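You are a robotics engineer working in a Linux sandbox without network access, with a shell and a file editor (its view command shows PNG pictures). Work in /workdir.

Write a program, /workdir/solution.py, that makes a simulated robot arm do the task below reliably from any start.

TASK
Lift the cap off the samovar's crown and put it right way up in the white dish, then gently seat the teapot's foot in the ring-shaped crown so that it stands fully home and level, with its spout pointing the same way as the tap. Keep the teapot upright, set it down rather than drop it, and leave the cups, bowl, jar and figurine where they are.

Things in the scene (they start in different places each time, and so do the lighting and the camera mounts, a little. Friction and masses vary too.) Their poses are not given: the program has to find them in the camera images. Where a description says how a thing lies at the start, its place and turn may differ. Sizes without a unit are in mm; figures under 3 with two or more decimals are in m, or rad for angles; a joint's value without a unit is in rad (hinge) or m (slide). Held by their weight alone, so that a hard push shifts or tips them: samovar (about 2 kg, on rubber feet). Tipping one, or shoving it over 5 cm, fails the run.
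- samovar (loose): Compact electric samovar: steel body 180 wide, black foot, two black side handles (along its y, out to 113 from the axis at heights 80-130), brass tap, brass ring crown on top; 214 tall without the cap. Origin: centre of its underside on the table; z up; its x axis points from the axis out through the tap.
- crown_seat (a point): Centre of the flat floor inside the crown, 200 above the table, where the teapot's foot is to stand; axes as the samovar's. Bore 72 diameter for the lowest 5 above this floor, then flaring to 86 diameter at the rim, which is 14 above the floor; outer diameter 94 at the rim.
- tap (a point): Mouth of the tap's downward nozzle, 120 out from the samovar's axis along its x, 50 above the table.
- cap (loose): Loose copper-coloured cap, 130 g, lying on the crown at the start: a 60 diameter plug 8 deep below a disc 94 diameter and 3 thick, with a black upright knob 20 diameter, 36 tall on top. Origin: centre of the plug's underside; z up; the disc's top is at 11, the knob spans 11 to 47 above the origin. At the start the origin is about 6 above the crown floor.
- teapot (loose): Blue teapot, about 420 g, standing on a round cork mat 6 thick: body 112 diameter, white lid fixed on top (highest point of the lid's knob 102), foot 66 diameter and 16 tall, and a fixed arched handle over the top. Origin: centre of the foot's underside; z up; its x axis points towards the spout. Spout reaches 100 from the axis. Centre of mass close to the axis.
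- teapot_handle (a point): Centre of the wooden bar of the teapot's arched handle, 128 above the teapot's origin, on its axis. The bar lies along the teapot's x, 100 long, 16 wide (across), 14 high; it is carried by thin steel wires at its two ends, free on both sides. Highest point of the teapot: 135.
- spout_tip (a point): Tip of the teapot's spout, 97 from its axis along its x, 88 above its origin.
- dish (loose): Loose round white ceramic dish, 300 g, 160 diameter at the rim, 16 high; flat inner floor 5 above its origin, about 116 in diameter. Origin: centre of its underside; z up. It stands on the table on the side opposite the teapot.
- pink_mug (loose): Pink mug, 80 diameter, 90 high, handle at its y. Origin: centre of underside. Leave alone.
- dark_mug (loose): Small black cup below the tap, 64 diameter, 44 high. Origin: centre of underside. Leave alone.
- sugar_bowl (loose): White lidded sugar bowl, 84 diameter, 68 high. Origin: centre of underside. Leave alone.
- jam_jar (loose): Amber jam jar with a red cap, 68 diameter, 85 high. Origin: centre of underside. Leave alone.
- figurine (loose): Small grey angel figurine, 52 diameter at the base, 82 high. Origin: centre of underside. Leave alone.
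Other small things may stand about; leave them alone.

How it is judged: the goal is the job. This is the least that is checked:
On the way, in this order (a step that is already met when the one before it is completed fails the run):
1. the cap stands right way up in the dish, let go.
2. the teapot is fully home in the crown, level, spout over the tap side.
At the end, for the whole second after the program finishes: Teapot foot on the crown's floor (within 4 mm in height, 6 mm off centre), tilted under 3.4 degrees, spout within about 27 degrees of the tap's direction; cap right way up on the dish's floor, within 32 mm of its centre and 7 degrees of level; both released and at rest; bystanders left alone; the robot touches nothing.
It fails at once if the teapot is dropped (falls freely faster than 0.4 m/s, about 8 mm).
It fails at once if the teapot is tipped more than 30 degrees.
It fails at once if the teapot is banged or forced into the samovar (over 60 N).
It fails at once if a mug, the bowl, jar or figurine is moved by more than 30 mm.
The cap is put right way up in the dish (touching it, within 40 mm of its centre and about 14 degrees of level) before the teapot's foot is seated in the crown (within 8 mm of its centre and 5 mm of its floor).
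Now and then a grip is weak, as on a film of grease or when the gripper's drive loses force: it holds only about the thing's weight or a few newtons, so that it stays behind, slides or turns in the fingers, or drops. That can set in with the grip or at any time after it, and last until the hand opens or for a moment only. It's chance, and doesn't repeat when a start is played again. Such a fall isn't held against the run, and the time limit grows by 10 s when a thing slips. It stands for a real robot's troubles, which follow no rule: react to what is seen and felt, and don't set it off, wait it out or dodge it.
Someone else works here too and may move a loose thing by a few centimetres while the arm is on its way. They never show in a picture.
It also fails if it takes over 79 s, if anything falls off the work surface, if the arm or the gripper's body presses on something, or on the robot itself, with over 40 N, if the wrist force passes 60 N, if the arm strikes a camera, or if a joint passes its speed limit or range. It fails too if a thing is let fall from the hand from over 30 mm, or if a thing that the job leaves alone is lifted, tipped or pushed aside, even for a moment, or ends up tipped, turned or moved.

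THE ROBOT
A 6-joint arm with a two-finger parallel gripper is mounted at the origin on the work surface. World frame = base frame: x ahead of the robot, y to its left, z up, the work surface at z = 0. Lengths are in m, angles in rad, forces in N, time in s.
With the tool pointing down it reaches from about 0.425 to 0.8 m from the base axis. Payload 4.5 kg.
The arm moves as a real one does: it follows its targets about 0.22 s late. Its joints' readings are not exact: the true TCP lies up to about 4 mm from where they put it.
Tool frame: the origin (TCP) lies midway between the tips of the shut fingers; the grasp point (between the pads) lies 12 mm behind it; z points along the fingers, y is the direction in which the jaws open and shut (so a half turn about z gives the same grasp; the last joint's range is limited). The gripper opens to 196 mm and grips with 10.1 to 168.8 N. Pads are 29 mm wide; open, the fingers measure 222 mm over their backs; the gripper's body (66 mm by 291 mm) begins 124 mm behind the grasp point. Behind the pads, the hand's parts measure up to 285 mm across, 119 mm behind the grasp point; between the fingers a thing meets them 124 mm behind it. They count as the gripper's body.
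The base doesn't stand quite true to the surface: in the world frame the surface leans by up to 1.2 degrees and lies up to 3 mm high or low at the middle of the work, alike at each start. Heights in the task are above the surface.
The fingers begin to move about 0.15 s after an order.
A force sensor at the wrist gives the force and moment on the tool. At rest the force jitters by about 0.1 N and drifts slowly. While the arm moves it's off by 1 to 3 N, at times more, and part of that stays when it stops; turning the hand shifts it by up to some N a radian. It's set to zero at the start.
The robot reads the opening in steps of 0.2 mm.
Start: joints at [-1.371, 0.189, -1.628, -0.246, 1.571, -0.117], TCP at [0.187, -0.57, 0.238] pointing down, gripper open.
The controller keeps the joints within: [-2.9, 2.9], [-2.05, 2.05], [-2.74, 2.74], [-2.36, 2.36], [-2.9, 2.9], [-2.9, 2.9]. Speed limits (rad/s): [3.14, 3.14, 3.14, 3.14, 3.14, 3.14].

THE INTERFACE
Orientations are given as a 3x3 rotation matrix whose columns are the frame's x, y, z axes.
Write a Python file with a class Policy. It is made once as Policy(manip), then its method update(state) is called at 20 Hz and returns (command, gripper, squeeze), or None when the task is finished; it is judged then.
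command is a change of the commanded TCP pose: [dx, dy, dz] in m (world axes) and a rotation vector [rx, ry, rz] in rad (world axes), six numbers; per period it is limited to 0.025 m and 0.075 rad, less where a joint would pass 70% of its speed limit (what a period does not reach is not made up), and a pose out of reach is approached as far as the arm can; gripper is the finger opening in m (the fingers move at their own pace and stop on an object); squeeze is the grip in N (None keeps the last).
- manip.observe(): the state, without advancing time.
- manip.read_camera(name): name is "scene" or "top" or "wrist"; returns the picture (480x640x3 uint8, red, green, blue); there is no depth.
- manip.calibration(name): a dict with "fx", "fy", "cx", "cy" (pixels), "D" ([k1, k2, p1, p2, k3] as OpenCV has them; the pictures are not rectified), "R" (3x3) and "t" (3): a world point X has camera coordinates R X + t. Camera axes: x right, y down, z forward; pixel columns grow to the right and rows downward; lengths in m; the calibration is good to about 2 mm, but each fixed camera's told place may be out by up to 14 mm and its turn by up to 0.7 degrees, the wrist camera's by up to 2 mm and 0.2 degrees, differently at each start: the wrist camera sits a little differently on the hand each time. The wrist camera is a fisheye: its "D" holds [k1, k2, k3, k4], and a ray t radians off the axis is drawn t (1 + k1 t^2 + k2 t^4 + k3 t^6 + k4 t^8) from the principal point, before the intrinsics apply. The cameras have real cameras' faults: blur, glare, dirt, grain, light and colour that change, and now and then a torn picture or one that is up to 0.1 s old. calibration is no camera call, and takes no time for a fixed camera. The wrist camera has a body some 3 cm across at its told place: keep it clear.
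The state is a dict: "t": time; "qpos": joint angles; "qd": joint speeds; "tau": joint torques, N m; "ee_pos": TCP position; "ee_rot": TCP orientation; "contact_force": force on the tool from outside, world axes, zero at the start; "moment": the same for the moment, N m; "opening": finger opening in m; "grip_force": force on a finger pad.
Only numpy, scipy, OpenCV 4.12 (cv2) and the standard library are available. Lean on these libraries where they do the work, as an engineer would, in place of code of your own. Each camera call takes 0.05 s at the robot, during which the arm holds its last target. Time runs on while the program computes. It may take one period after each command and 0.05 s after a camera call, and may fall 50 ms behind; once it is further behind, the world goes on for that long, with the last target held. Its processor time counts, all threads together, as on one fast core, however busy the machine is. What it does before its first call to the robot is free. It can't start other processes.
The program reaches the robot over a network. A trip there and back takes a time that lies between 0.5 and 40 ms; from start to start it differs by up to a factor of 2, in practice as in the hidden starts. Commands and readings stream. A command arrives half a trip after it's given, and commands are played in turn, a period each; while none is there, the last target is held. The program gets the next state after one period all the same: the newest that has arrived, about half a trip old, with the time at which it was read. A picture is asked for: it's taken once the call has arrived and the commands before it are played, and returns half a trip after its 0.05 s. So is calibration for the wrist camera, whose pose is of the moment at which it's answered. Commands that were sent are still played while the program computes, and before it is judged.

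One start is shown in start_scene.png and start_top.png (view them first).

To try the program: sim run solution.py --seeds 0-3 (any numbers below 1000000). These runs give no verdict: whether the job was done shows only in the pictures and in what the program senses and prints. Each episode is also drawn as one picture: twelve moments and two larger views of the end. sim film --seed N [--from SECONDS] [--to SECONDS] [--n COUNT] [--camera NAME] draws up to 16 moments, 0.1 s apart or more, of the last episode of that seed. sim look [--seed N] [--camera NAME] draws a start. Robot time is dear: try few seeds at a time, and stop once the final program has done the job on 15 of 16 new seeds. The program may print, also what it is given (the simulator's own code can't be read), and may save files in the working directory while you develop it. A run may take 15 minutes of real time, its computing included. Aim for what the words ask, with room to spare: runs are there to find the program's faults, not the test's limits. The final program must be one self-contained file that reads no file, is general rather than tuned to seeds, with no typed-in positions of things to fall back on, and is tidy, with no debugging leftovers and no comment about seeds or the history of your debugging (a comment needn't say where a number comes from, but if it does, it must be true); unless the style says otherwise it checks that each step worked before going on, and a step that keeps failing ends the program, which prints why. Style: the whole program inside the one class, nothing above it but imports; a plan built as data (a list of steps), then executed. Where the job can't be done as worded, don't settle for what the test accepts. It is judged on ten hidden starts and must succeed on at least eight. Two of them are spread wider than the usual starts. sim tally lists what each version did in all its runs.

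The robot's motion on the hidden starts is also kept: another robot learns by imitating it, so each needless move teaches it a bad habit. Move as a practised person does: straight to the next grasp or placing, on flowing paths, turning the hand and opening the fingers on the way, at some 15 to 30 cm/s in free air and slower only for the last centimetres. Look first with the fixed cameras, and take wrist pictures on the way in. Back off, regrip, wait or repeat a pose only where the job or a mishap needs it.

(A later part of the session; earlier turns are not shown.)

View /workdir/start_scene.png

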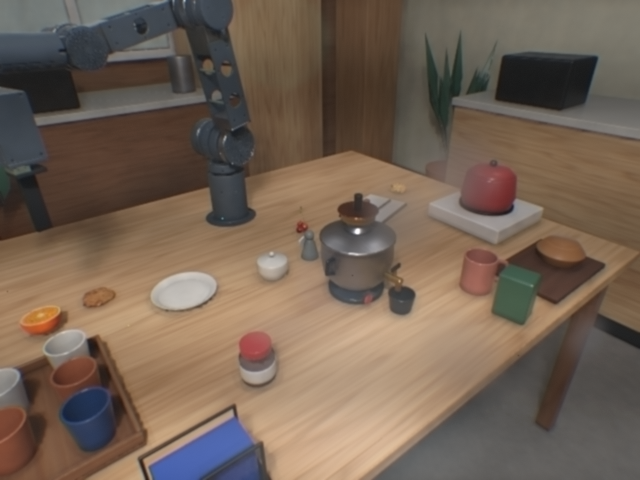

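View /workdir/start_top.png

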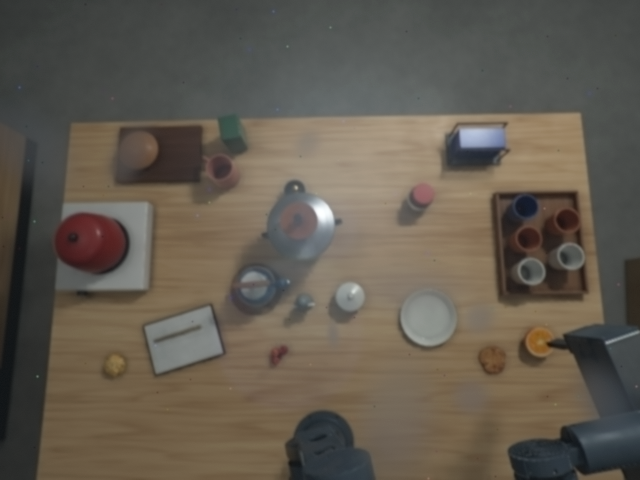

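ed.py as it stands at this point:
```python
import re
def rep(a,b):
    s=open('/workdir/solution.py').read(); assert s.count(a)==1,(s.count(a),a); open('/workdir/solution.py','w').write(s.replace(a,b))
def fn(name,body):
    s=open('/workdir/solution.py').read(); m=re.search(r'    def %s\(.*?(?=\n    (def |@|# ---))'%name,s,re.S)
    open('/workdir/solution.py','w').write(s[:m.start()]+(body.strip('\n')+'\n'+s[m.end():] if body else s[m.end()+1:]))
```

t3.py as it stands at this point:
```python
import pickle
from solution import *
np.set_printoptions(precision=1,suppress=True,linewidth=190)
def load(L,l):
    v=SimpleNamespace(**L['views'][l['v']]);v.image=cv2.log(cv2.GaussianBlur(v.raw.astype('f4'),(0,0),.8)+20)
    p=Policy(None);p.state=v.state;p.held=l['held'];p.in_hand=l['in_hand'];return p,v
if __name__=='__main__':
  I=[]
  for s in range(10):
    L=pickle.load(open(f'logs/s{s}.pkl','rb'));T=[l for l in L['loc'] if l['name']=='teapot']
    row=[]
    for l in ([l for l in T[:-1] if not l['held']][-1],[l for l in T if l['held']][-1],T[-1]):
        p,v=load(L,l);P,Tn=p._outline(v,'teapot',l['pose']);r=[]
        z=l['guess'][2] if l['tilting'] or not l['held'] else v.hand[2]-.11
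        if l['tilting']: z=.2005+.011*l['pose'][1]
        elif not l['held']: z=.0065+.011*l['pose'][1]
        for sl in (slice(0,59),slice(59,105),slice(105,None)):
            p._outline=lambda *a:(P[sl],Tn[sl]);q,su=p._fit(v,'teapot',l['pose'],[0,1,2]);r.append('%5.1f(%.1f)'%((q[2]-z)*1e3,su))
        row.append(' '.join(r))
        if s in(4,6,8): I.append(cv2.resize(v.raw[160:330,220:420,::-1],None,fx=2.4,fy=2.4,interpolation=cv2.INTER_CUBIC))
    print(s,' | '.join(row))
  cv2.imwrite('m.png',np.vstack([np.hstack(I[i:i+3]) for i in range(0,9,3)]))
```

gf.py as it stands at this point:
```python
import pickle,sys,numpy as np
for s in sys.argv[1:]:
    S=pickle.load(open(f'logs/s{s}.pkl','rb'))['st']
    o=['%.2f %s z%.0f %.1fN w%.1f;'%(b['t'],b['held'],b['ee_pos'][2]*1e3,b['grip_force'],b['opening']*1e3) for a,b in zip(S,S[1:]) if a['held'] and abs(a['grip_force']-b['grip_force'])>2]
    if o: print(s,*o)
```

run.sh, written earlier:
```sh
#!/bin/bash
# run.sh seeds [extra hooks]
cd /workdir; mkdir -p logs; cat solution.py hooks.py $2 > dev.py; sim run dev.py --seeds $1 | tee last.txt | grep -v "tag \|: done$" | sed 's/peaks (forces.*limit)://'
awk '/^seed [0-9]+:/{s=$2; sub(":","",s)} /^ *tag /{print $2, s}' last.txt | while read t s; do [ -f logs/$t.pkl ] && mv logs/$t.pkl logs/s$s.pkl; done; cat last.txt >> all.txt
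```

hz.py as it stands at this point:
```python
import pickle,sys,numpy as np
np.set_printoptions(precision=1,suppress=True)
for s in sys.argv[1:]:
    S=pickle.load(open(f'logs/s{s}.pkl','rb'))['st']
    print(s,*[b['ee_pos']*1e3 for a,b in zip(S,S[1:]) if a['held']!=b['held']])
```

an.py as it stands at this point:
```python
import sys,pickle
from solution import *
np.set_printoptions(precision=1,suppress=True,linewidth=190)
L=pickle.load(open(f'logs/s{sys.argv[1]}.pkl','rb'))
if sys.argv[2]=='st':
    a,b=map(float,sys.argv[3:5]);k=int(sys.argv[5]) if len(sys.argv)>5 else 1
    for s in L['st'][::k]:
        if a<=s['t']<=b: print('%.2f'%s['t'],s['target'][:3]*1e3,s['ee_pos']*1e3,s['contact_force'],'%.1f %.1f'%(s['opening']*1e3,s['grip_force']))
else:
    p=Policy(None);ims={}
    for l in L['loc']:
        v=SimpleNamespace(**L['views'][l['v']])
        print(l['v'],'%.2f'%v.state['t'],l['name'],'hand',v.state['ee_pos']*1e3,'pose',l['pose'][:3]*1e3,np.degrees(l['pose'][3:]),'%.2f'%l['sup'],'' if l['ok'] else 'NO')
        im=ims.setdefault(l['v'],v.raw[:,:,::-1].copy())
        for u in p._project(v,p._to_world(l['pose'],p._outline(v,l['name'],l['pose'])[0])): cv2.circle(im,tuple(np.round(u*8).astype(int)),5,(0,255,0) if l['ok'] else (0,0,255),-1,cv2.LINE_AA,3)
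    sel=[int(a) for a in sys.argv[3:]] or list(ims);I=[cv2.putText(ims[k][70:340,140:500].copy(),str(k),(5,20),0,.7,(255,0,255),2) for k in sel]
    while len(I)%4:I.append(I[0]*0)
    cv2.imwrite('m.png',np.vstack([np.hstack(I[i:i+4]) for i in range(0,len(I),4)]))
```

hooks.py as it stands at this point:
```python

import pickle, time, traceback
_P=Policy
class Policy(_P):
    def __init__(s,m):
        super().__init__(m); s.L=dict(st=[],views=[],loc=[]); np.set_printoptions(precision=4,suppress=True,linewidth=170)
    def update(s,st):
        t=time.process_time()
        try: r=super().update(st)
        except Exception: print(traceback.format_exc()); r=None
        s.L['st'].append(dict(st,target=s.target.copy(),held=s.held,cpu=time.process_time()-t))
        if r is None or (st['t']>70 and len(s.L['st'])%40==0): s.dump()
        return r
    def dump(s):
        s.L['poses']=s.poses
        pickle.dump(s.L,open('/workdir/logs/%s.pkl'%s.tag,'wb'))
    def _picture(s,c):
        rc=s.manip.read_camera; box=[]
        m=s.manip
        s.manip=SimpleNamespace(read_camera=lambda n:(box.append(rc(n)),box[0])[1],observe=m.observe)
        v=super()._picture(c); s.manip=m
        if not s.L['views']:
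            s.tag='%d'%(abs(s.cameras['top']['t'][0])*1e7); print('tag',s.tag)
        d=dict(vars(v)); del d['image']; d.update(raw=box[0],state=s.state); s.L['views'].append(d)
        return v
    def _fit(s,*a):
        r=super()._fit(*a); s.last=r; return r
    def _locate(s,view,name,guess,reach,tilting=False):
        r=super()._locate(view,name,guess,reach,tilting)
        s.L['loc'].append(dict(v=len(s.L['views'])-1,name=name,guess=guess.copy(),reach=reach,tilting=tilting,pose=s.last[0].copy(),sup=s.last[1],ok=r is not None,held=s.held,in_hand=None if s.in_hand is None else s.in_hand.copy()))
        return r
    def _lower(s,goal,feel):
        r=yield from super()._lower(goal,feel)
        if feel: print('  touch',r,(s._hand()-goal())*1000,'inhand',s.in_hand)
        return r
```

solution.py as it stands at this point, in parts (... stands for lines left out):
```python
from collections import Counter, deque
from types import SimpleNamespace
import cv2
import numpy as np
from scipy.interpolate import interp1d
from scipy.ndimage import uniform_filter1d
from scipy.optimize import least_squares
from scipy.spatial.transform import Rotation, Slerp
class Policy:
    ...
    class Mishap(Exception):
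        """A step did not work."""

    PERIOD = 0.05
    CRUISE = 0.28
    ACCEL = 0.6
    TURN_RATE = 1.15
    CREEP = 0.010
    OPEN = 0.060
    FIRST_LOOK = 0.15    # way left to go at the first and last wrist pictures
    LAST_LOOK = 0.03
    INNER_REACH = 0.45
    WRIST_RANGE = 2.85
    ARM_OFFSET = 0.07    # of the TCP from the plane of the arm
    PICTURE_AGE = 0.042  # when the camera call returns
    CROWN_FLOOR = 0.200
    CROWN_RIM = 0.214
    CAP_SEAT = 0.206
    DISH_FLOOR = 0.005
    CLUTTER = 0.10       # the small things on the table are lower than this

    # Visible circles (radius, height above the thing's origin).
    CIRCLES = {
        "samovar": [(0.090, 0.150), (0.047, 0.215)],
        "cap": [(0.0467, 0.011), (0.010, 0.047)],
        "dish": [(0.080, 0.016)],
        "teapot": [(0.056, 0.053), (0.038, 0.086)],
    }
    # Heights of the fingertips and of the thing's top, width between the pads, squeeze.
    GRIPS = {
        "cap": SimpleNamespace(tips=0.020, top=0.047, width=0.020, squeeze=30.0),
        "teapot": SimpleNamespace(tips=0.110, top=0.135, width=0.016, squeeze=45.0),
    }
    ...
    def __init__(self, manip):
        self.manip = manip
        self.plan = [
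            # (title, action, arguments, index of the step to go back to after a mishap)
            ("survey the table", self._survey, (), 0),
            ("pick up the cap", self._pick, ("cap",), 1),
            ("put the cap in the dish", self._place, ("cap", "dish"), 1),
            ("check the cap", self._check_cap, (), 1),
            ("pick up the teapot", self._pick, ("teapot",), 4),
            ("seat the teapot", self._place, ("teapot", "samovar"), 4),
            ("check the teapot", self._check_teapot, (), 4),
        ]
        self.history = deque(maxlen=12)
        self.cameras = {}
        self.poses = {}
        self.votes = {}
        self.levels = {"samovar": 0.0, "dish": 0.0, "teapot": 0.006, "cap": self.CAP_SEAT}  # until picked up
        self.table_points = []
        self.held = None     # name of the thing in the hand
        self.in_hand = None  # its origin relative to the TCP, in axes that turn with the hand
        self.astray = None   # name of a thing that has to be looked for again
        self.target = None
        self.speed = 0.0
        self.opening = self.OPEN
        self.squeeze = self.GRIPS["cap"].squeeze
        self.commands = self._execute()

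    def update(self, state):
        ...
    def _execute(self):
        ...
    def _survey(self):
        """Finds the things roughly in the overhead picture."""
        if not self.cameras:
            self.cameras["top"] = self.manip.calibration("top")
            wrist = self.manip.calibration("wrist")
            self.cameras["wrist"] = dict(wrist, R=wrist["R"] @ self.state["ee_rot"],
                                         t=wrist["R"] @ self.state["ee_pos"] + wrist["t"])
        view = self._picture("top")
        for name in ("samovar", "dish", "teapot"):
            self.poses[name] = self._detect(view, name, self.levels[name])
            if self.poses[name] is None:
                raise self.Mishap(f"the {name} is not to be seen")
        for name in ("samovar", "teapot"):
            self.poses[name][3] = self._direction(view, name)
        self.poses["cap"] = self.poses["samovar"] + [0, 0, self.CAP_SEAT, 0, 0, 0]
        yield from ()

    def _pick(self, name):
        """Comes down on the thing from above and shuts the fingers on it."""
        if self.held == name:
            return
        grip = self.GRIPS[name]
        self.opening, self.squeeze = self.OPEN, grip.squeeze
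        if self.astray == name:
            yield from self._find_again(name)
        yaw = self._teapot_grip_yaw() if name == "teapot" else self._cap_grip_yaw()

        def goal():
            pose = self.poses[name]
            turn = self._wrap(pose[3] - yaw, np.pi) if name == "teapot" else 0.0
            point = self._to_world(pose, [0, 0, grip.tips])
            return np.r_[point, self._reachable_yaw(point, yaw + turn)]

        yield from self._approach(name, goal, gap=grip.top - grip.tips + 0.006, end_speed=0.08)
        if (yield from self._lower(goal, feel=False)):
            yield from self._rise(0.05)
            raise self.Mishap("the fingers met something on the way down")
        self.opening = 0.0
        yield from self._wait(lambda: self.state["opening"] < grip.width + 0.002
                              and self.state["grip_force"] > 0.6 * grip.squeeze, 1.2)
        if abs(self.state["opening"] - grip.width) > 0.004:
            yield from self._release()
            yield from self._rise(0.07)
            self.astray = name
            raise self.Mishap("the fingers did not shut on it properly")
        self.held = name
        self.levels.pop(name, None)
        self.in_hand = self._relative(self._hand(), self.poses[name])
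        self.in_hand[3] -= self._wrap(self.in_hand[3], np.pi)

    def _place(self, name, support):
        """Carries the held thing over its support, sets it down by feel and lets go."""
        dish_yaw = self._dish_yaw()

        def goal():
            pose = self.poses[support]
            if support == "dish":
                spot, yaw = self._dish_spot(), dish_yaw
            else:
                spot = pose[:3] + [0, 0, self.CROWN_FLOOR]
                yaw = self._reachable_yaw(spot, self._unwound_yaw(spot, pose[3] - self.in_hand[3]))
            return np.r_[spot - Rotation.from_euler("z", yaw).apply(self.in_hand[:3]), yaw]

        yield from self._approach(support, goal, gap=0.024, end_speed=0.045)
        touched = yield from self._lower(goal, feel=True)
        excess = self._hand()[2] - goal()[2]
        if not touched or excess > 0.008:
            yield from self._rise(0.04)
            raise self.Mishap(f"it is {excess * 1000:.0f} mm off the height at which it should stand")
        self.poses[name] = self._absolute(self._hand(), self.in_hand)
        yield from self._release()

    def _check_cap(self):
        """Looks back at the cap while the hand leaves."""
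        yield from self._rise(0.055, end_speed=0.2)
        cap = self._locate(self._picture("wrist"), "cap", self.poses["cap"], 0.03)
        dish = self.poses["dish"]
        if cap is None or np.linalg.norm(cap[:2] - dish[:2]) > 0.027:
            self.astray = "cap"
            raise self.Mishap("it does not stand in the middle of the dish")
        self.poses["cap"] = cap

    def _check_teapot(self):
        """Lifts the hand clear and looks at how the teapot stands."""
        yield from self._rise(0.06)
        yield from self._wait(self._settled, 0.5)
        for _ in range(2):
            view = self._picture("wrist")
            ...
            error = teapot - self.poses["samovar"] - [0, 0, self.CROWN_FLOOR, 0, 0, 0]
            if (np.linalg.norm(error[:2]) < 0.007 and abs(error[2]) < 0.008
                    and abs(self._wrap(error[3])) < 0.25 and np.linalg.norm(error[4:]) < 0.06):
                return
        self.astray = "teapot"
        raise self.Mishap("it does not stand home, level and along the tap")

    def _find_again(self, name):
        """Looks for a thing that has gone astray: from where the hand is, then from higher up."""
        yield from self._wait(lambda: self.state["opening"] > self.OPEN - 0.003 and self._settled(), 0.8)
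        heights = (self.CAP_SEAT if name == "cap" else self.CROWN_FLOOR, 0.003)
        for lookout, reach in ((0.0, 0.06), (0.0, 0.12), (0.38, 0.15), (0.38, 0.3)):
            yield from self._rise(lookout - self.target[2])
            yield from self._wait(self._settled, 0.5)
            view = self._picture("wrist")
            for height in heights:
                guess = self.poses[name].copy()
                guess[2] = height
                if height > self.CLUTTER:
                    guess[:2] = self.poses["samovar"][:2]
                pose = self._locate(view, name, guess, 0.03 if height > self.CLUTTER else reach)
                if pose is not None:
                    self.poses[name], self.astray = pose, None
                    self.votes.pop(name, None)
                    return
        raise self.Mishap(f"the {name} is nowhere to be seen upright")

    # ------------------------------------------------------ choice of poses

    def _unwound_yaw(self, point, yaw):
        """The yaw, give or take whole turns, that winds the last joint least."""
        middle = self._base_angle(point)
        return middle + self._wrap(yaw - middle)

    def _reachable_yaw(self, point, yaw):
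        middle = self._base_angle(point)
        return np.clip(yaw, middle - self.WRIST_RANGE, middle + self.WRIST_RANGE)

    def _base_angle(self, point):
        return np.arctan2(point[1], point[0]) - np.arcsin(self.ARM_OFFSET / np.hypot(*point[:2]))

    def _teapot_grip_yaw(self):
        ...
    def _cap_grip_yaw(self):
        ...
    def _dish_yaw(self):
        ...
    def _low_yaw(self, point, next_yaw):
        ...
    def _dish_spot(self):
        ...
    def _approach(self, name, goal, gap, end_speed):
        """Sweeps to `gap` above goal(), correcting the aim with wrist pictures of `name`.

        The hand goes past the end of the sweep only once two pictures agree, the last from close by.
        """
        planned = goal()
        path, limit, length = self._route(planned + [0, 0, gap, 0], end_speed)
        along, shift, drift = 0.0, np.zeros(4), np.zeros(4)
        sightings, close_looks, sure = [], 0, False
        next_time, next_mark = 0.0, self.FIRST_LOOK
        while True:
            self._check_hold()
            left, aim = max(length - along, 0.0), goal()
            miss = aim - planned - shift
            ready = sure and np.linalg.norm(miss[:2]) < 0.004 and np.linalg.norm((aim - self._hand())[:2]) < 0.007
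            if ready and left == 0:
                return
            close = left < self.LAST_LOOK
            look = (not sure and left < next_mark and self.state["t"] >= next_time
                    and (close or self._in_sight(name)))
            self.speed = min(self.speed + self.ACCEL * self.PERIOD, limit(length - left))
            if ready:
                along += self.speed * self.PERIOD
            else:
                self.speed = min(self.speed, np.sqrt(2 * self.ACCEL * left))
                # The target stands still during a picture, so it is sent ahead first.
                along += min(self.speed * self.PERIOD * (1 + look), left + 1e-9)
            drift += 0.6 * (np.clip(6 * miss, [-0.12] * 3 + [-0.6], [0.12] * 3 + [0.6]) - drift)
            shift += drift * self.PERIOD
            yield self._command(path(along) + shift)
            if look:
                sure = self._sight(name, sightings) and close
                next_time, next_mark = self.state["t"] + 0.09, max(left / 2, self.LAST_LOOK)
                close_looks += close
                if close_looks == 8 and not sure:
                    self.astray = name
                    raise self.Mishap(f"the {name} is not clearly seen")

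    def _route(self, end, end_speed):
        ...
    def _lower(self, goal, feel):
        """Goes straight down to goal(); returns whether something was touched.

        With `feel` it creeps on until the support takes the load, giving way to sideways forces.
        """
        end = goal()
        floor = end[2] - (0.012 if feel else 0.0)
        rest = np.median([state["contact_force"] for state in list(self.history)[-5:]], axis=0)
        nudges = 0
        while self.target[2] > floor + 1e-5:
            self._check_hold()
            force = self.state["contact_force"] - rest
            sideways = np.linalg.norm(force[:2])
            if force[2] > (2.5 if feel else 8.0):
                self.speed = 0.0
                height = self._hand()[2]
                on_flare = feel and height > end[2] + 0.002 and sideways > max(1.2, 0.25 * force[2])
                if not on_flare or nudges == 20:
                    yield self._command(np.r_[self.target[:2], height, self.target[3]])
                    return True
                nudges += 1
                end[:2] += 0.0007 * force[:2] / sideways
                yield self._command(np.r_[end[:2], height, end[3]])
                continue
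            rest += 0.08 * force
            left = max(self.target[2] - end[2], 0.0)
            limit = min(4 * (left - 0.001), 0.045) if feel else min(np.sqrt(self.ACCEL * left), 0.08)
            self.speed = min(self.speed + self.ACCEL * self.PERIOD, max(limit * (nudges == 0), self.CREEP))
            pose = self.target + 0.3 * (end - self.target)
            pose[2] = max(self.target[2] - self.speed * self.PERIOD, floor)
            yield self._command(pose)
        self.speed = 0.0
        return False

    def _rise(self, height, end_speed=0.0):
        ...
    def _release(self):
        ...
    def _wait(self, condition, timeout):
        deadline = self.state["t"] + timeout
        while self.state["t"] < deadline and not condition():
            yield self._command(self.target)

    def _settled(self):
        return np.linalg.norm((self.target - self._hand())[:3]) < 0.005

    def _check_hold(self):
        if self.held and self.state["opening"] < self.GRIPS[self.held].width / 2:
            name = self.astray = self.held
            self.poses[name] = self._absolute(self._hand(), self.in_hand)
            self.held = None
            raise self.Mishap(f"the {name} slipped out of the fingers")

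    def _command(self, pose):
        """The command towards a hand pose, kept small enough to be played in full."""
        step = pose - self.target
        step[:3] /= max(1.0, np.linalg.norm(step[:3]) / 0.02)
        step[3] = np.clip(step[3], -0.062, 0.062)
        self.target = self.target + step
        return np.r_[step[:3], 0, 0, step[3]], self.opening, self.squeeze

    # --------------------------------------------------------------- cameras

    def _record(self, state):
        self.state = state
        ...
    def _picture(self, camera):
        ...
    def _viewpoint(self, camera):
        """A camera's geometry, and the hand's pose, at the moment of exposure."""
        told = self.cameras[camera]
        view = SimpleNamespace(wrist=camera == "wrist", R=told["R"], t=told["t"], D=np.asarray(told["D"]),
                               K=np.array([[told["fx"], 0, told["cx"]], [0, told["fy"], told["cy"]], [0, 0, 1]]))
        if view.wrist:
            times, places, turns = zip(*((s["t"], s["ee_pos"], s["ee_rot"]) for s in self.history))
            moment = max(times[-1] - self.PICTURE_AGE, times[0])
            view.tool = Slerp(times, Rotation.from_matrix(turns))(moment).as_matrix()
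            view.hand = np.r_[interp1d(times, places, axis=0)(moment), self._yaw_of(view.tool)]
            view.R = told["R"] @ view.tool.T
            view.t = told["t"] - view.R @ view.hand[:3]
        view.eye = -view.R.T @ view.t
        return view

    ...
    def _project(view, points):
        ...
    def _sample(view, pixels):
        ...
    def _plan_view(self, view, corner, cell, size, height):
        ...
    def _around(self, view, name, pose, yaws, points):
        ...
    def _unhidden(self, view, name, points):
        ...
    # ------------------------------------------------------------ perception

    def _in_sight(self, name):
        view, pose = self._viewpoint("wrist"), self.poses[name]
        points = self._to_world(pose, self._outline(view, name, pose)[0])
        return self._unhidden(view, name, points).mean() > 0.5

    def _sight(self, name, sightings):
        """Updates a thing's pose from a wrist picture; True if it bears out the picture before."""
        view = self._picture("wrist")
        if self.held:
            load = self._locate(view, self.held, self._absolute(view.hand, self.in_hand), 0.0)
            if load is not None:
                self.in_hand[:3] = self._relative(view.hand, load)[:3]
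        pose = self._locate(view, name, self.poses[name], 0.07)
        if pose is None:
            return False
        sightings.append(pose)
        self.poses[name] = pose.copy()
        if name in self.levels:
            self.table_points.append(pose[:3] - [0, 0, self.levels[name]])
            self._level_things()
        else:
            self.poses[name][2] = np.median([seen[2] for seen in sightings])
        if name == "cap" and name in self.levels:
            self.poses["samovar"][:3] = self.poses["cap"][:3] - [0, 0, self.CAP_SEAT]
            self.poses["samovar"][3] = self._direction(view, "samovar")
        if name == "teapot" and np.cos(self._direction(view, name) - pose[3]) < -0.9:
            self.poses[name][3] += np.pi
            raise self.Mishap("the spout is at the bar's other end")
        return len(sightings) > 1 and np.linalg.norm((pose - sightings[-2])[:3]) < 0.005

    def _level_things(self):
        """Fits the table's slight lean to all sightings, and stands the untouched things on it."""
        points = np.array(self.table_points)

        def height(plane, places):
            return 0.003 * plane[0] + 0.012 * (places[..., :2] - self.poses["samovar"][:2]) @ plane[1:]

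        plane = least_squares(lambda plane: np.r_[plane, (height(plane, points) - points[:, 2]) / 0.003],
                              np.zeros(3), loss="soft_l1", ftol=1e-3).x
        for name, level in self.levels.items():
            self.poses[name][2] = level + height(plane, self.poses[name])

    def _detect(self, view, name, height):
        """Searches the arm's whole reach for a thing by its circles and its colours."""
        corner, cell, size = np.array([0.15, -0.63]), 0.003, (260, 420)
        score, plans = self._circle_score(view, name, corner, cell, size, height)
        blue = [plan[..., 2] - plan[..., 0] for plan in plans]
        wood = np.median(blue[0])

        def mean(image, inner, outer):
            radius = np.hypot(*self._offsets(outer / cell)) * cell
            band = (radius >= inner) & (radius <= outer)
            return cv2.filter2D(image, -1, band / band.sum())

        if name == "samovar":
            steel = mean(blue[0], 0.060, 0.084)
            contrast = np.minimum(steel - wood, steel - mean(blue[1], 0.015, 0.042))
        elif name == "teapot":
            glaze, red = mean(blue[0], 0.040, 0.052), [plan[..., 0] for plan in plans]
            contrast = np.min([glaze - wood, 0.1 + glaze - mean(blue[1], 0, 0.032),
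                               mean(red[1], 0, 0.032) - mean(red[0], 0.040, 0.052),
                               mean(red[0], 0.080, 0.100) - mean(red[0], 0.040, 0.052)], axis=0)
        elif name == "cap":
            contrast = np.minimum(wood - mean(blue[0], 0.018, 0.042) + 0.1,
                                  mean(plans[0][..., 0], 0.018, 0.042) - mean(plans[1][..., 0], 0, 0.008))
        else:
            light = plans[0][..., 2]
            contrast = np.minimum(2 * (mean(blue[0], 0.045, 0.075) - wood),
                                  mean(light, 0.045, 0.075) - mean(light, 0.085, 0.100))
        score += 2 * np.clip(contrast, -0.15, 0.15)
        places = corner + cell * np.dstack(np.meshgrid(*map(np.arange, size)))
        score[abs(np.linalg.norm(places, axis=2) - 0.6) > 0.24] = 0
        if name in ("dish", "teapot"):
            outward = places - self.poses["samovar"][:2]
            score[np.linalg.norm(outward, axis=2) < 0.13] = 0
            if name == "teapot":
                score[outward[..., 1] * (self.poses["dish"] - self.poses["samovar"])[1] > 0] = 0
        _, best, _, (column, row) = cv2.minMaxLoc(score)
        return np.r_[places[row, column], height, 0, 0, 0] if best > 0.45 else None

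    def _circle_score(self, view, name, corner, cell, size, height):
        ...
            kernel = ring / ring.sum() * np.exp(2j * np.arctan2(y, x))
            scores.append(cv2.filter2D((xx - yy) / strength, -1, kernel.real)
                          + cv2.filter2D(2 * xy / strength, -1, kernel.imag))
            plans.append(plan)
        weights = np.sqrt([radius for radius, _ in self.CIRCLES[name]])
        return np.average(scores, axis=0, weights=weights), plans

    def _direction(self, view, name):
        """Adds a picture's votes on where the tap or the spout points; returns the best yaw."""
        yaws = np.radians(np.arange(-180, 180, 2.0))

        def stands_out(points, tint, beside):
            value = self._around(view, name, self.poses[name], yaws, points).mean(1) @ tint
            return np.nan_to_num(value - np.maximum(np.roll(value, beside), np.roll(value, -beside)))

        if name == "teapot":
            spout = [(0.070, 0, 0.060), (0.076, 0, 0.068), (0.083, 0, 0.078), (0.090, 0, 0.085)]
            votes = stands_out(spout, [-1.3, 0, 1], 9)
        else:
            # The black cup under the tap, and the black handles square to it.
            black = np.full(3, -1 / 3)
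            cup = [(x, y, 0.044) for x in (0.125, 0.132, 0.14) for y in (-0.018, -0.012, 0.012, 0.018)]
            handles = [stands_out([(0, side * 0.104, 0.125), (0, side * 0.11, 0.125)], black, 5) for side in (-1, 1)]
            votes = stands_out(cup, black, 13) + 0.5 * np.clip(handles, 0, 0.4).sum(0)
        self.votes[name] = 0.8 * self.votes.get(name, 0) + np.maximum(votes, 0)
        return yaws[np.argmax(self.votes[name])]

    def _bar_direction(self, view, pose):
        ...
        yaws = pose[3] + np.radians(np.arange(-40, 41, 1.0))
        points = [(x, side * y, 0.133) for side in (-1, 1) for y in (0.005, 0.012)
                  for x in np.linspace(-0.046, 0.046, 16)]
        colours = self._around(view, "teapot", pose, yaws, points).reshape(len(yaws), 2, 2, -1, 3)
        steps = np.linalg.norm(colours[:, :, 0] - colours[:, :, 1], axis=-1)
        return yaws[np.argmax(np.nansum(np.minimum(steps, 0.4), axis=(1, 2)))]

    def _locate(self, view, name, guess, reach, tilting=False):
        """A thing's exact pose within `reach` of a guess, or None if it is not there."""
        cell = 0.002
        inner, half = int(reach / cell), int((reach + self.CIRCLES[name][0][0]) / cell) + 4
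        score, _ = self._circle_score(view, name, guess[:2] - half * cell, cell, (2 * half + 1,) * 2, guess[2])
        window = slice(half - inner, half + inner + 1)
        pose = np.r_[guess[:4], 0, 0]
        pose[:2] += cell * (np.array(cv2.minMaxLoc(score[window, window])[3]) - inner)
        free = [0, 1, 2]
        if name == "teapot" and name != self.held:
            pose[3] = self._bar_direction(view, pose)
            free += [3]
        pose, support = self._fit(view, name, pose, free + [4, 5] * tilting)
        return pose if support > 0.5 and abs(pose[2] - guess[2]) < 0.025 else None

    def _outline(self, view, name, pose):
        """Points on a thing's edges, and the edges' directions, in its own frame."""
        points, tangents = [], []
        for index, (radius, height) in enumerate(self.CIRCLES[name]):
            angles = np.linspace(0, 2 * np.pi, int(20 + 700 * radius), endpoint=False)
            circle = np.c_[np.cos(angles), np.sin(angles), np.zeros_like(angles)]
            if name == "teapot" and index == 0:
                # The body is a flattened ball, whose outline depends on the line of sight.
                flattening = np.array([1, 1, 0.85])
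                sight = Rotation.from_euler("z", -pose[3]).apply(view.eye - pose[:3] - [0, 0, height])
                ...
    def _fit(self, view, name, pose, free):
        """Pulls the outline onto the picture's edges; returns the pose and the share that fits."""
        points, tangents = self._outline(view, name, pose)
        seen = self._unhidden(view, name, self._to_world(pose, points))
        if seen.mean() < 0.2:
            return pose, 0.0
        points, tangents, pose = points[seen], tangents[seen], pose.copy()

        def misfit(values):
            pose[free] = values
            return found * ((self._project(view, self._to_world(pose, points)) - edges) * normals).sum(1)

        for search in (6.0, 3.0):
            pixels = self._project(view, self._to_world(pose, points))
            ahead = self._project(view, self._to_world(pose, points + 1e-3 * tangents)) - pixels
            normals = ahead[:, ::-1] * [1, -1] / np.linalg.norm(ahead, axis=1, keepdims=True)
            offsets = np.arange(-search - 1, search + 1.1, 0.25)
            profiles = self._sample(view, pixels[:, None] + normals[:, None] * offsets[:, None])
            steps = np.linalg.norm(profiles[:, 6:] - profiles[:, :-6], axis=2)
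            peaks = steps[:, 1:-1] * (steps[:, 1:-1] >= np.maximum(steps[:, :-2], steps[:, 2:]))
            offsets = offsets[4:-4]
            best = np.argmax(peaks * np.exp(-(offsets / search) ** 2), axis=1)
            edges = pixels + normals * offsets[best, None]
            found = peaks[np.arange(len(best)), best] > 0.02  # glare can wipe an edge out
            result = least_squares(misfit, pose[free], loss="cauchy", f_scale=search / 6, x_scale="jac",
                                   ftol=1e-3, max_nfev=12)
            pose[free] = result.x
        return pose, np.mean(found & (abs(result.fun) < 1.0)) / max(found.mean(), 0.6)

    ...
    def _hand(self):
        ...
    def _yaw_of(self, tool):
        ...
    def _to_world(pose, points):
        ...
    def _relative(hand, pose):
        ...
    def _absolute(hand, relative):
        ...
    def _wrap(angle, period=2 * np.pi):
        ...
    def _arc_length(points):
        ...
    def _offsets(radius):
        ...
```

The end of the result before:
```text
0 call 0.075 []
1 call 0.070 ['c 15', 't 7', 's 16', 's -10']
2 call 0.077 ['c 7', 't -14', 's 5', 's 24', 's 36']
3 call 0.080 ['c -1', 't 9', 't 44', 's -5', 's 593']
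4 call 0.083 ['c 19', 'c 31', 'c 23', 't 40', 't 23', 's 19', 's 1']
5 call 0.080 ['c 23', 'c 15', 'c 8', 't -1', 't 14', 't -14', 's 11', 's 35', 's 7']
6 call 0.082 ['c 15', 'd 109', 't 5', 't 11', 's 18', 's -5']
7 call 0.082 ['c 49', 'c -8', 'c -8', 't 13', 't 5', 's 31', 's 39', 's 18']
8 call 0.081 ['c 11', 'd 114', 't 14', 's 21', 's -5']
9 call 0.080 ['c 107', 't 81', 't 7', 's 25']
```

```bash
cd /workdir; python3 an.py 3 v | grep samovar; python3 - <<'E'
from ed import *
rep('PICTURE_AGE = 0.042','PICTURE_AGE = 0.055')
rep('(0.038, 0.086)','(0.0383, 0.086)')
rep('(0.0467, 0.011)','(0.047, 0.011)')
fn('_outline','''
    def _outline(self, name):
        """Points on a thing's crisp edges, and the edges' directions, in its own frame."""
        circles, points, tangents = self.CIRCLES[name], [], []
        if name == "teapot":
            circles = circles[1:]  # the body's glazed edge mirrors the table, so lid and bar are used
            for side in (-1, 1):
                points += [[(x, side * 0.0078, 0.132) for x in np.linspace(-0.045, 0.045, 14)],
                           [(side * 0.05, y, 0.134) for y in np.linspace(-0.004, 0.004, 5)]]
                tangents += [[(1, 0, 0)] * 14, [(0, 1, 0)] * 5]
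        for radius, height in circles:
            angles = np.linspace(0, 2 * np.pi, int(300 * np.sqrt(radius)), endpoint=False)
            circle = np.c_[np.cos(angles), np.sin(angles), np.zeros_like(angles)]
            points.append(radius * circle + [0, 0, height])
            tangents.append(np.cross([0, 0, 1], circle))
        return np.vstack(points), np.vstack(tangents)
''')
rep('self._outline(view, name, pose)[0]','self._outline(name)[0]')
rep('self._outline(view, name, pose)','self._outline(name)')
fn('_sight','''
    def _sight(self, name, sightings):
        """Updates a thing's pose from a wrist picture; True if it bears out the picture before."""
        view = self._picture("wrist")
        if self.held:
            self._sight_load(view)
        pose = self._locate(view, name, self.poses[name], 0.07)
        if pose is None:
            return False
        sweep = view.velocity[:2]
        sweeping = np.linalg.norm(sweep) > 0.07
        if sweeping:
            # Discount as much of the change as a stale picture would explain.
            delay = np.clip((pose - self.poses[name])[:2] @ sweep / (sweep @ sweep), -0.02, 0.1)
            pose[:3] -= delay * view.velocity
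        sightings.append(pose)
        self.poses[name] = pose.copy()
        if name not in self.levels:
            self.poses[name][2] = np.median([seen[2] for seen in sightings])
        elif not sweeping:
            self.table_points.append(pose[:3] - [0, 0, self.levels[name]])
        self._level_things()
        if name == "cap" and name in self.levels:
            self.poses["samovar"][:2] = pose[:2]
            self.poses["samovar"][3] = self._direction(view, "samovar")
        if name == "teapot" and np.cos(self._direction(view, name) - pose[3]) < -0.9:
            self.poses[name][3] += np.pi
            raise self.Mishap("the spout is at the bar's other end")
        return len(sightings) > 1 and np.linalg.norm((pose - sightings[-2])[:2]) < 0.005

    def _sight_load(self, view):
        """Follows the held thing, which may have slid or swung in the fingers."""
        load = self._locate(view, self.held, self._absolute(view.hand, self.in_hand), 0.0)
        if load is not None:
            seen = self._relative(view.hand, load)
            self.in_hand[:2] += 0.6 * (seen - self.in_hand)[:2]
            if seen[2] < self.in_hand[2] - 0.004:
                self.in_hand[2] = seen[2]
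''')
rep('points = np.array(self.table_points)','points = np.reshape(self.table_points, (-1, 3))')
rep('''            view.R = told["R"] @ view.tool.T
''','''            view.velocity = (places[-1] - places[-2]) / (times[-1] - times[-2])
            view.R = told["R"] @ view.tool.T
''')
rep('''        if not touched or excess > 0.008:
''','''        if not touched or (support == "samovar" and excess > 0.009):
''')
fn('_check_hold','''
    def _check_hold(self):
        """Notices a lost load, and tightens the grip when the pads' force sags."""
        if self.held is None:
            return
        grip = self.GRIPS[self.held]
        if self.state["opening"] < grip.width / 2:
            name = self.astray = self.held
            self.poses[name] = self._absolute(self._hand(), self.in_hand)
            self.held, self.opening = None, self.OPEN
            raise self.Mishap(f"the {name} slipped out of the fingers")
        if self.state["grip_force"] < 0.85 * grip.squeeze:
            self.squeeze = self.TIGHT
''')
rep('''    OPEN = 0.060
''','''    OPEN = 0.060
    TIGHT = 150.0
''')
rep('> 0.6 * grip.squeeze','> 0.9 * grip.squeeze')
E
sed -i "s/p._outline(v,l\['name'\],l\['pose'\])/p._outline(l['name'])/" an.py
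cat > t5.py <<'E'
from t3 import *
import sys
for s in sys.argv[1:]:
    L=pickle.load(open(f'logs/s{s}.pkl','rb'));o=[]
    for l in L['loc']:
        p,v=load(L,l);f=p._fit;b=[]
        p._fit=lambda *a:(b.append(f(*a)),b[-1])[1]
        q=p._locate(v,l['name'],l['guess'],l['reach'],l['tilting'])
        o.append((l['name'][0].upper() if l['held']==l['name'] else l['name'][0])+'%.0f'%(b[-1][1]*100)+('!' if q is None else '')+('(%.0f)'%d if (d:=1e3*np.linalg.norm((b[-1][0]-l['guess'])[:2]))>8 else ''))
    print(s,*o,(b[-1][0]-L['poses']['samovar'])[:3]*1e3,np.degrees(b[-1][0][4:]))
E
python3 t5.py 0 1 2 3 4 5 6 7 8 9
```

```text
12 15.89 samovar hand [500.6 -47.6 381.3] pose [504.5  12.2   8.4] [4. 0. 0.] 0.65 
13 16.32 samovar hand [503.1   1.7 364.6] pose [575.5  63.2   7.9] [4. 0. 0.] 0.56 
14 16.55 samovar hand [507.2  15.3 349. ] pose [507.2  16.4   1.2] [4. 0. 0.] 0.89 
15 16.78 samovar hand [515.2  25.  335.8] pose [505.   12.8   0.2] [4. 0. 0.] 0.93 
0 c62(10) c73(11) c84 C95 d100(11) C95 d100 c60 t66 t61 t80 t75 T76 s67 T67 s74 T79 s81 T70 s80 T70 s79 t80 [ -1.1   0.  201.4] [1.5 1.3]
1 c81(23) c77 C98 d89(25) C91 d100(23) C95 d96 c67 t79(20) t82 T86 s61 T79 s51 T89 s85 t89 [  5.3   2.6 202. ] [ 1.6 -1.8]
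2 c69(12) c92 C98 d100(13) C93 d100 C98 d98 C93 d100 C89 d100 C90 d100 c78 t83 t81 T87 s69 T84 s51 T88 s73 T90 s71 T88 s84 t92 [ -0.4   0.8 198.2] [0.9 1.1]
3 c88(11) c96 c97 C82 d77(34) C84 d100(9) C91 d100 c72 t79 t69 t71 t82 T78 s67 T79 s51(88) T83 s88(83) T83 s90 t96 [ -2.6   0.7 199.2] [0.6 2.1]
4 c62(15) c74 c75 c92 C84 d100(19) C89 d100 C87 d98 c70 t63(11) t72 t81 t93 T73 s57 T77 s63 T88 s92 t86 [  1.5  -0.7 200.8] [-0.5  0. ]
5 c69(11) c75 c63 c89 C82 d100 C96 d98 C96 d100 c90 t70 t50! t62 t75 t0!(32) t74 t74 t78 T68 s66 T75 s62 T78 s84 T70 s88 t82 [  2.4   0.5 201.7] [ 0.2 -0.7]
6 c69 c74 C91 d98(15) C85 d92(18) C93 d100 c62 t59 t57 t83 t86 T74 s74 T76 s60 T80 s82 t86 [  1.8   0.8 202.8] [0.4 0. ]
7 c73(17) c71(17) c71 c82 C84 d100 C91 d100 C89 d100 c85 t64 t73 t77 t89 T89 s72 T80 s65 T81 s78 T77 s89 T77 s87 t95 [ -3.9   2.1 197.3] [1.3 2.2]
8 c78(13) c96 C87 d92 C86 d100(20) C89 d100 C88 d100 c78 t66(14) t65(13) t57 T69 s67(9) T86 s54 T86 s85 T86 s87 t91 [  2.3   0.6 200.5] [ 0.  -0.6]
9 c81(8) c83(13) c82 C80 d100(39) C76 d100 C69 d100 C79 d100 C90 d100 C88 d98 C90 d100 C86 d100 C79 d100 c75 t70(32) t62(22) t63 t83 T89 s79 T83 s83 T82 s76 T82 s78 t91 [  0.1   0.6 201.7] [0.8 1.2]
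```

```bash
cd /workdir; python3 - <<'E'
from ed import *
fn('_locate','''
    def _locate(self, view, name, guess, reach, tilting=False):
        """A thing's exact pose within `reach` of a guess, or None if it is not there."""
        cell = 0.002
        x, y = self._offsets((reach + self.CIRCLES[name][0][0]) / cell + 3)
        shifts = cell * np.c_[x.ravel(), y.ravel()]
        distance = np.linalg.norm(shifts, axis=1)
        score = self._circle_score(view, name, guess[:2] + shifts[0], cell, x.shape, guess[2])[0].ravel()
        turning = name == "teapot" and name != self.held
        best, needed = None, 0.5
        for index in {np.argmax(np.where(distance <= limit, score, -1)) for limit in (min(reach, 0.015), reach)}:
            pose = np.r_[guess[:2] + shifts[index], guess[2:4], 0, 0]
            if turning:
                pose[3] = self._bar_direction(view, pose)
            pose, support = self._fit(view, name, pose, [0, 1, 2] + [3] * turning + [4, 5] * tilting)
            support -= 2 * max(0.0, distance[index] - 0.015)  # a far jump needs better evidence
            if support > needed and abs(pose[2] - guess[2]) < 0.025:
                best, needed = pose, support
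        return best
''')
fn('_check_cap','''
    def _check(self, name, end_speed):
        """Lifts the hand clear and looks back at how the thing stands."""
        yield from self._rise(self.poses[name][2] + self.GRIPS[name].tips + 0.06 - self.target[2], end_speed)
        for attempt in range(3):
            if attempt or not end_speed:
                self.speed = 0.0
                yield from self._wait(self._settled, 0.5)
            pose = self._locate(self._picture("wrist"), name, self.poses[name], 0.02, tilting=name == "teapot")
            if pose is not None and self._is_home(name, pose):
                return
        self.astray = name
        raise self.Mishap("it does not stand as it should")

    def _is_home(self, name, pose):
        if name == "cap":
            return np.linalg.norm((pose - self.poses["dish"])[:2]) < 0.024
        samovar = self.poses["samovar"]
        lid = self.CIRCLES[name][1][1]
        error = self._to_world(pose, [0, 0, lid]) - self._to_world(samovar, [0, 0, self.CROWN_FLOOR + lid])
        return (np.linalg.norm(error[:2]) < 0.006 and abs(error[2]) < 0.009
                and abs(self._wrap(pose[3] - samovar[3])) < 0.2 and np.linalg.norm(pose[4:]) < 0.065)
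''')
fn('_check_teapot','')
rep('self._check_cap, ()','self._check, ("cap", 0.2)')
rep('self._check_teapot, ()','self._check, ("teapot", 0.0)')
fn('_find_again','''
    def _find_again(self, name):
        """Looks for a thing that has gone astray: from where the hand is, then from higher up."""
        yield from self._wait(lambda: self.held or self.state["opening"] > self.OPEN - 0.003, 0.8)
        for lookout in (0.0, 0.30, 0.42):
            yield from self._rise(lookout - self.target[2])
            yield from self._wait(self._settled, 0.5)
            view = self._picture("wrist")
            for guess in self._likely_poses(view, name):
                pose = self._locate(view, name, guess, 0.035, tilting=name == "teapot")
                if pose is not None:
                    self.poses[name], self.astray = pose, None
                    self.votes.pop(name, None)
                    return
        raise self.Mishap(f"the {name} is nowhere to be seen upright")

    def _likely_poses(self, view, name):
        """On the crown, on the table below where it last was, or wherever the picture suggests."""
        last, samovar = self.poses[name], self.poses["samovar"]
        if name in self.GRIPS and np.linalg.norm((last - samovar)[:2]) < 0.12:
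            yield np.r_[samovar[:2], self.CAP_SEAT, last[3:]]
        else:
            yield np.r_[last[:2], self.DISH_FLOOR, last[3:]]
        guess = self._detect(view, name, self.DISH_FLOOR, 0.65)
        if guess is not None:
            if name in ("samovar", "teapot"):
                self.votes.pop(name, None)
                guess[3] = self._direction(view, name, guess)
            yield guess
''')
rep('def _direction(self, view, name)','def _direction(self, view, name, pose)')
rep('self._around(view, name, self.poses[name], yaws','self._around(view, name, pose, yaws')
rep('self.poses[name][3] = self._direction(view, name)','self.poses[name][3] = self._direction(view, name, self.poses[name])')
rep('self._direction(view, "samovar")','self._direction(view, "samovar", seen - [0, 0, self.CAP_SEAT, 0, 0, 0])')
rep('self._direction(view, name) - pose[3]','self._direction(view, name, seen) - pose[3]')
rep('''        pose = self._locate(view, name, self.poses[name], 0.07)
        if pose is None:
            return False
        sweep = view.velocity[:2]
''','''        seen = self._locate(view, name, self.poses[name], 0.07)
        if seen is None:
            return False
        pose, sweep = seen.copy(), view.velocity[:2]
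''')
rep('np.median([seen[2] for seen in sightings])','np.median(sightings, axis=0)[2]')
rep('return len(sightings) > 1 and np','return np')
rep('sightings, close_looks, sure = [], 0, False','sightings, close_looks, sure = [self.poses[name]], 0, False')
rep('def _detect(self, view, name, height)','def _detect(self, view, name, height, needed)')
rep('self._detect(view, name, self.levels[name])','self._detect(view, name, self.levels[name], 0.45)')
rep('best > 0.45','best > needed')
rep('''        places = corner + cell * np.dstack(np.meshgrid(*map(np.arange, size)))
''','')
rep('''        wood = np.median(blue[0])
''','''        places = corner + cell * np.dstack(np.meshgrid(*map(np.arange, size)))
        seen = self._unhidden(view, name, np.insert(places[::8, ::8], 2, height, axis=2))
        wood = np.median(blue[0][::8, ::8][seen])
''')
rep('''            yield from self._find_again(name)
        yaw =''','''            yield from self._find_again(name)
            if self._is_home(name, self.poses[name]):
                return
        yaw =''')
rep('''        dish_yaw = self._dish_yaw()

''','''        if self.held is None:  # it slipped into its place
            return
        if self.astray == support:
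            yield from self._find_again(support)
        dish_yaw = self._dish_yaw()

''')
E
python3 t5.py 0 1 2 3 4 5 6 7 8 9 | grep -o "^. \|[a-zA-Z][0-9]*!" | tr '\n' ' '
cat > t6.py <<'E'
from t3 import *
import sys
mm=cv2.minMaxLoc;sc=[]
cv2.minMaxLoc=lambda S:(sc.append(mm(S)),sc[-1])[1]
for s in sys.argv[1:]:
  L=pickle.load(open(f'logs/s{s}.pkl','rb'));pot=[l for l in L['loc'] if l['name']=='teapot' and l['ok']][0]['pose']
  for n in('cap','teapot'):
    o=[]
    for l in {l['v']:l for l in L['loc']}.values():
        p,v=load(L,l);p.poses=L['poses']
        if v.hand[2]<.2: continue
        g=p._detect(v,n,.005,0.5)
        if g is None: continue
        if n=='teapot': g[3]=p._direction(v,n,g)
        q=p._locate(v,n,g,.035);true=np.linalg.norm((g-(p.poses['dish'] if n=='cap' else pot))[:2])<.04
        o.append(('T' if true else 'f')+'%.0f'%(sc[-1][1]*100)+('+' if q is not None else ''))
    print(s,n,*o)
E
echo; python3 t6.py 0 1 2 3 4 5 6 7 8 9
```

```bash
cd /workdir; python3 - <<'E'
s=open('hooks.py').read()
s=s.replace("r=super()._fit(*a); s.last=r; return r","r=super()._fit(*a); s.fits.append(r); return r")
s=s.replace("        r=super()._locate(view,name,guess,reach,tilting)\n","        s.fits=[]; r=super()._locate(view,name,guess,reach,tilting); s.last=max(s.fits,key=lambda f:f[1]+(f[0] is r))\n")
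s=s.replace("(s._hand()-goal())*1000,'inhand',s.in_hand)","((s._hand()-goal())[:3]*1000).round(1),'inhand',(s.in_hand[:3]*1000).round(1))")
open('hooks.py','w').write(s)
E
sed -i 's/grep -v "tag /grep -v "drawn\\|printed:\\|tag /' run.sh; ./run.sh 10-17; python3 gf.py $(seq 10 17)
```

```text
0  1  2  3  4  5  t50! t0! 6  7  8  9  
0 cap f53+ f50+ f62 f69 f67 f67+ f69 f68+
0 teapot T58+
1 cap f72+ f62+ f71 f73+ f72+ f71
1 teapot T86+
2 cap f56 f53 f66+ T80+ T98+ T107+ T109+ T108+
2 teapot T85+ T83+ T72+
3 cap f60+ f55+ f57+ f74 T98+ T110+ T110+ T110+ T110+
3 teapot T73+ T69+ T64+ T95+ T85+ f53+
4 cap f70+ f66+ f62+ f61+ f64+ f70+ T111+ T110+ T111+
4 teapot T64+ T53+ T89+ T92+ f62 f51+
5 cap f67 f71 f65+ f60 f62+ f70+ f71+ f71+ f69+
5 teapot T81+ T87+ T88+ T88+ f57+
6 cap f62+ f59+ f60+ f56 T78+ T110+ T111+ T112+
6 teapot T81+ T94+
7 cap f63+ f62+ f69+ f67+ f53 f69 T107+ T109+ T99+ T94+ T90+
7 teapot T84+ T93+ f55
8 cap f55 f51+ f65+ f51+ f61 f56+ f79 f73+ f72 f70
8 teapot T76+ T91+ f59+
9 cap f61+ f51+ f52+ f66+ f59+ T76+ T78+ T80+ T80+ T77+
9 teapot T76+ T68+ T64+ T85+ T93+
```

```text
seed 10: ran (19.73 s, 0.17 s of it while the program computed)
   {'wrist_N': 7.02, 'joint_speed': 0.48}
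      touch True [0.5 0.1 0.5] inhand [ -1.2  -0.1 -24.9]
      touch True [ 0.6 -0.2 -0.6] inhand [  -0.     0.6 -110.6]
seed 11: ran (20.33 s, 0.22 s of it while the program computed)
   {'wrist_N': 7.15, 'joint_speed': 0.31}
      touch True [ 0.6  0.1 -3. ] inhand [ -0.7  -2.1 -20.7]
      touch True [ 0.5 -0.2  4. ] inhand [  -0.3   -1.5 -110.6]
seed 12: ran (23.17 s, 0.23 s of it while the program computed)
   {'wrist_N': 9.35, 'joint_speed': 0.35}
      touch True [ 0.8  0.3 -2.1] inhand [  0.5  -1.  -20.6]
      touch True [ 0.4 -0.1  1.9] inhand [  -0.8   -0.9 -110.6]
seed 13: ran (24.66 s, 0.25 s of it while the program computed)
   {'wrist_N': 6.82, 'joint_speed': 0.36}; upsets: ['dish was moved 32 mm at 9.6 s']
    5.9 s: put the cap in the dish: the cap slipped out of the fingers
      touch True [ 0.4 -0.  -0.1] inhand [ -1.8  -2.4 -20.8]
      touch True [ 0.4 -0.4 -4.9] inhand [  -0.9   -1.8 -115.3]
seed 14: ran (34.44 s, 0.17 s of it while the program computed)
   {'wrist_N': 7.65, 'joint_speed': 0.33}
    5.4 s: put the cap in the dish: the cap slipped out of the fingers
      touch True [0.5 0.1 0.9] inhand [ -3.5  -1.7 -26.2]
      touch False [ 0.  -0.1 -9.9] inhand [   1.6   -0.8 -123.1]
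    24.3 s: seat the teapot: it is -10 mm off the height at which it should stand
      touch False [  0.   -0.1 -10. ] inhand [   2.3   -1.8 -123.1]
    27.3 s: seat the teapot: it is -10 mm off the height at which it should stand
      touch False [ 0.  -0.  -9.9] inhand [   2.3   -1.8 -123.1]
    30.2 s: seat the teapot: it is -10 mm off the height at which it should stand
      touch False [ 0.  -0.1 -9.9] inhand [   2.3   -1.8 -123.1]
    33.1 s: seat the teapot: it is -10 mm off the height at which it should stand
    Giving up: 'seat the teapot' keeps failing.
seed 15: ran (21.52 s, 0.17 s of it while the program computed)
   {'wrist_N': 6.9, 'joint_speed': 0.49}
      touch True [ 0.6  0.2 -3.1] inhand [ -0.    0.4 -20.7]
      touch True [ 0.4 -0.1  0. ] inhand [   0.2    0.8 -110.6]
seed 16: ran (20.92 s, 0.17 s of it while the program computed)
   {'wrist_N': 8.17, 'joint_speed': 0.37}; upsets: ['dish was moved 20 mm at 6.0 s']
      touch True [ 0.6  0.1 -4.6] inhand [  0.6  -1.2 -20.6]
      touch True [ 0.7 -0.4  0.7] inhand [  -0.1   -0.8 -110.6]
seed 17: ran (23.08 s, 0.17 s of it while the program computed)
   {'wrist_N': 6.54, 'joint_speed': 0.31}
    5.0 s: put the cap in the dish: the cap slipped out of the fingers
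      touch True [0.6 0.  2.1] inhand [ -1.9  -1.5 -20.7]
      touch True [ 0.4 -0.3 -0.9] inhand [   0.5   -1.  -110.6]
8 run
10 6.19 cap z184 14.4N w19.6; 6.24 cap z172 11.8N w19.6; 6.29 cap z160 149.2N w18.6;
11 14.89 teapot z312 42.5N w15.7; 14.94 teapot z322 37.8N w15.9; 14.99 teapot z330 150.0N w15.3;
13 5.46 cap z228 6.0N w19.8; 5.86 None z258 0.0N w7.6; 8.81 cap z228 17.1N w19.6;
14 4.96 cap z226 6.7N w19.8; 5.36 None z255 0.0N w9.5;
17 4.59 cap z227 22.3N w19.5; 4.64 cap z228 7.1N w19.8; 4.99 cap z256 0.0N w11.6;
```

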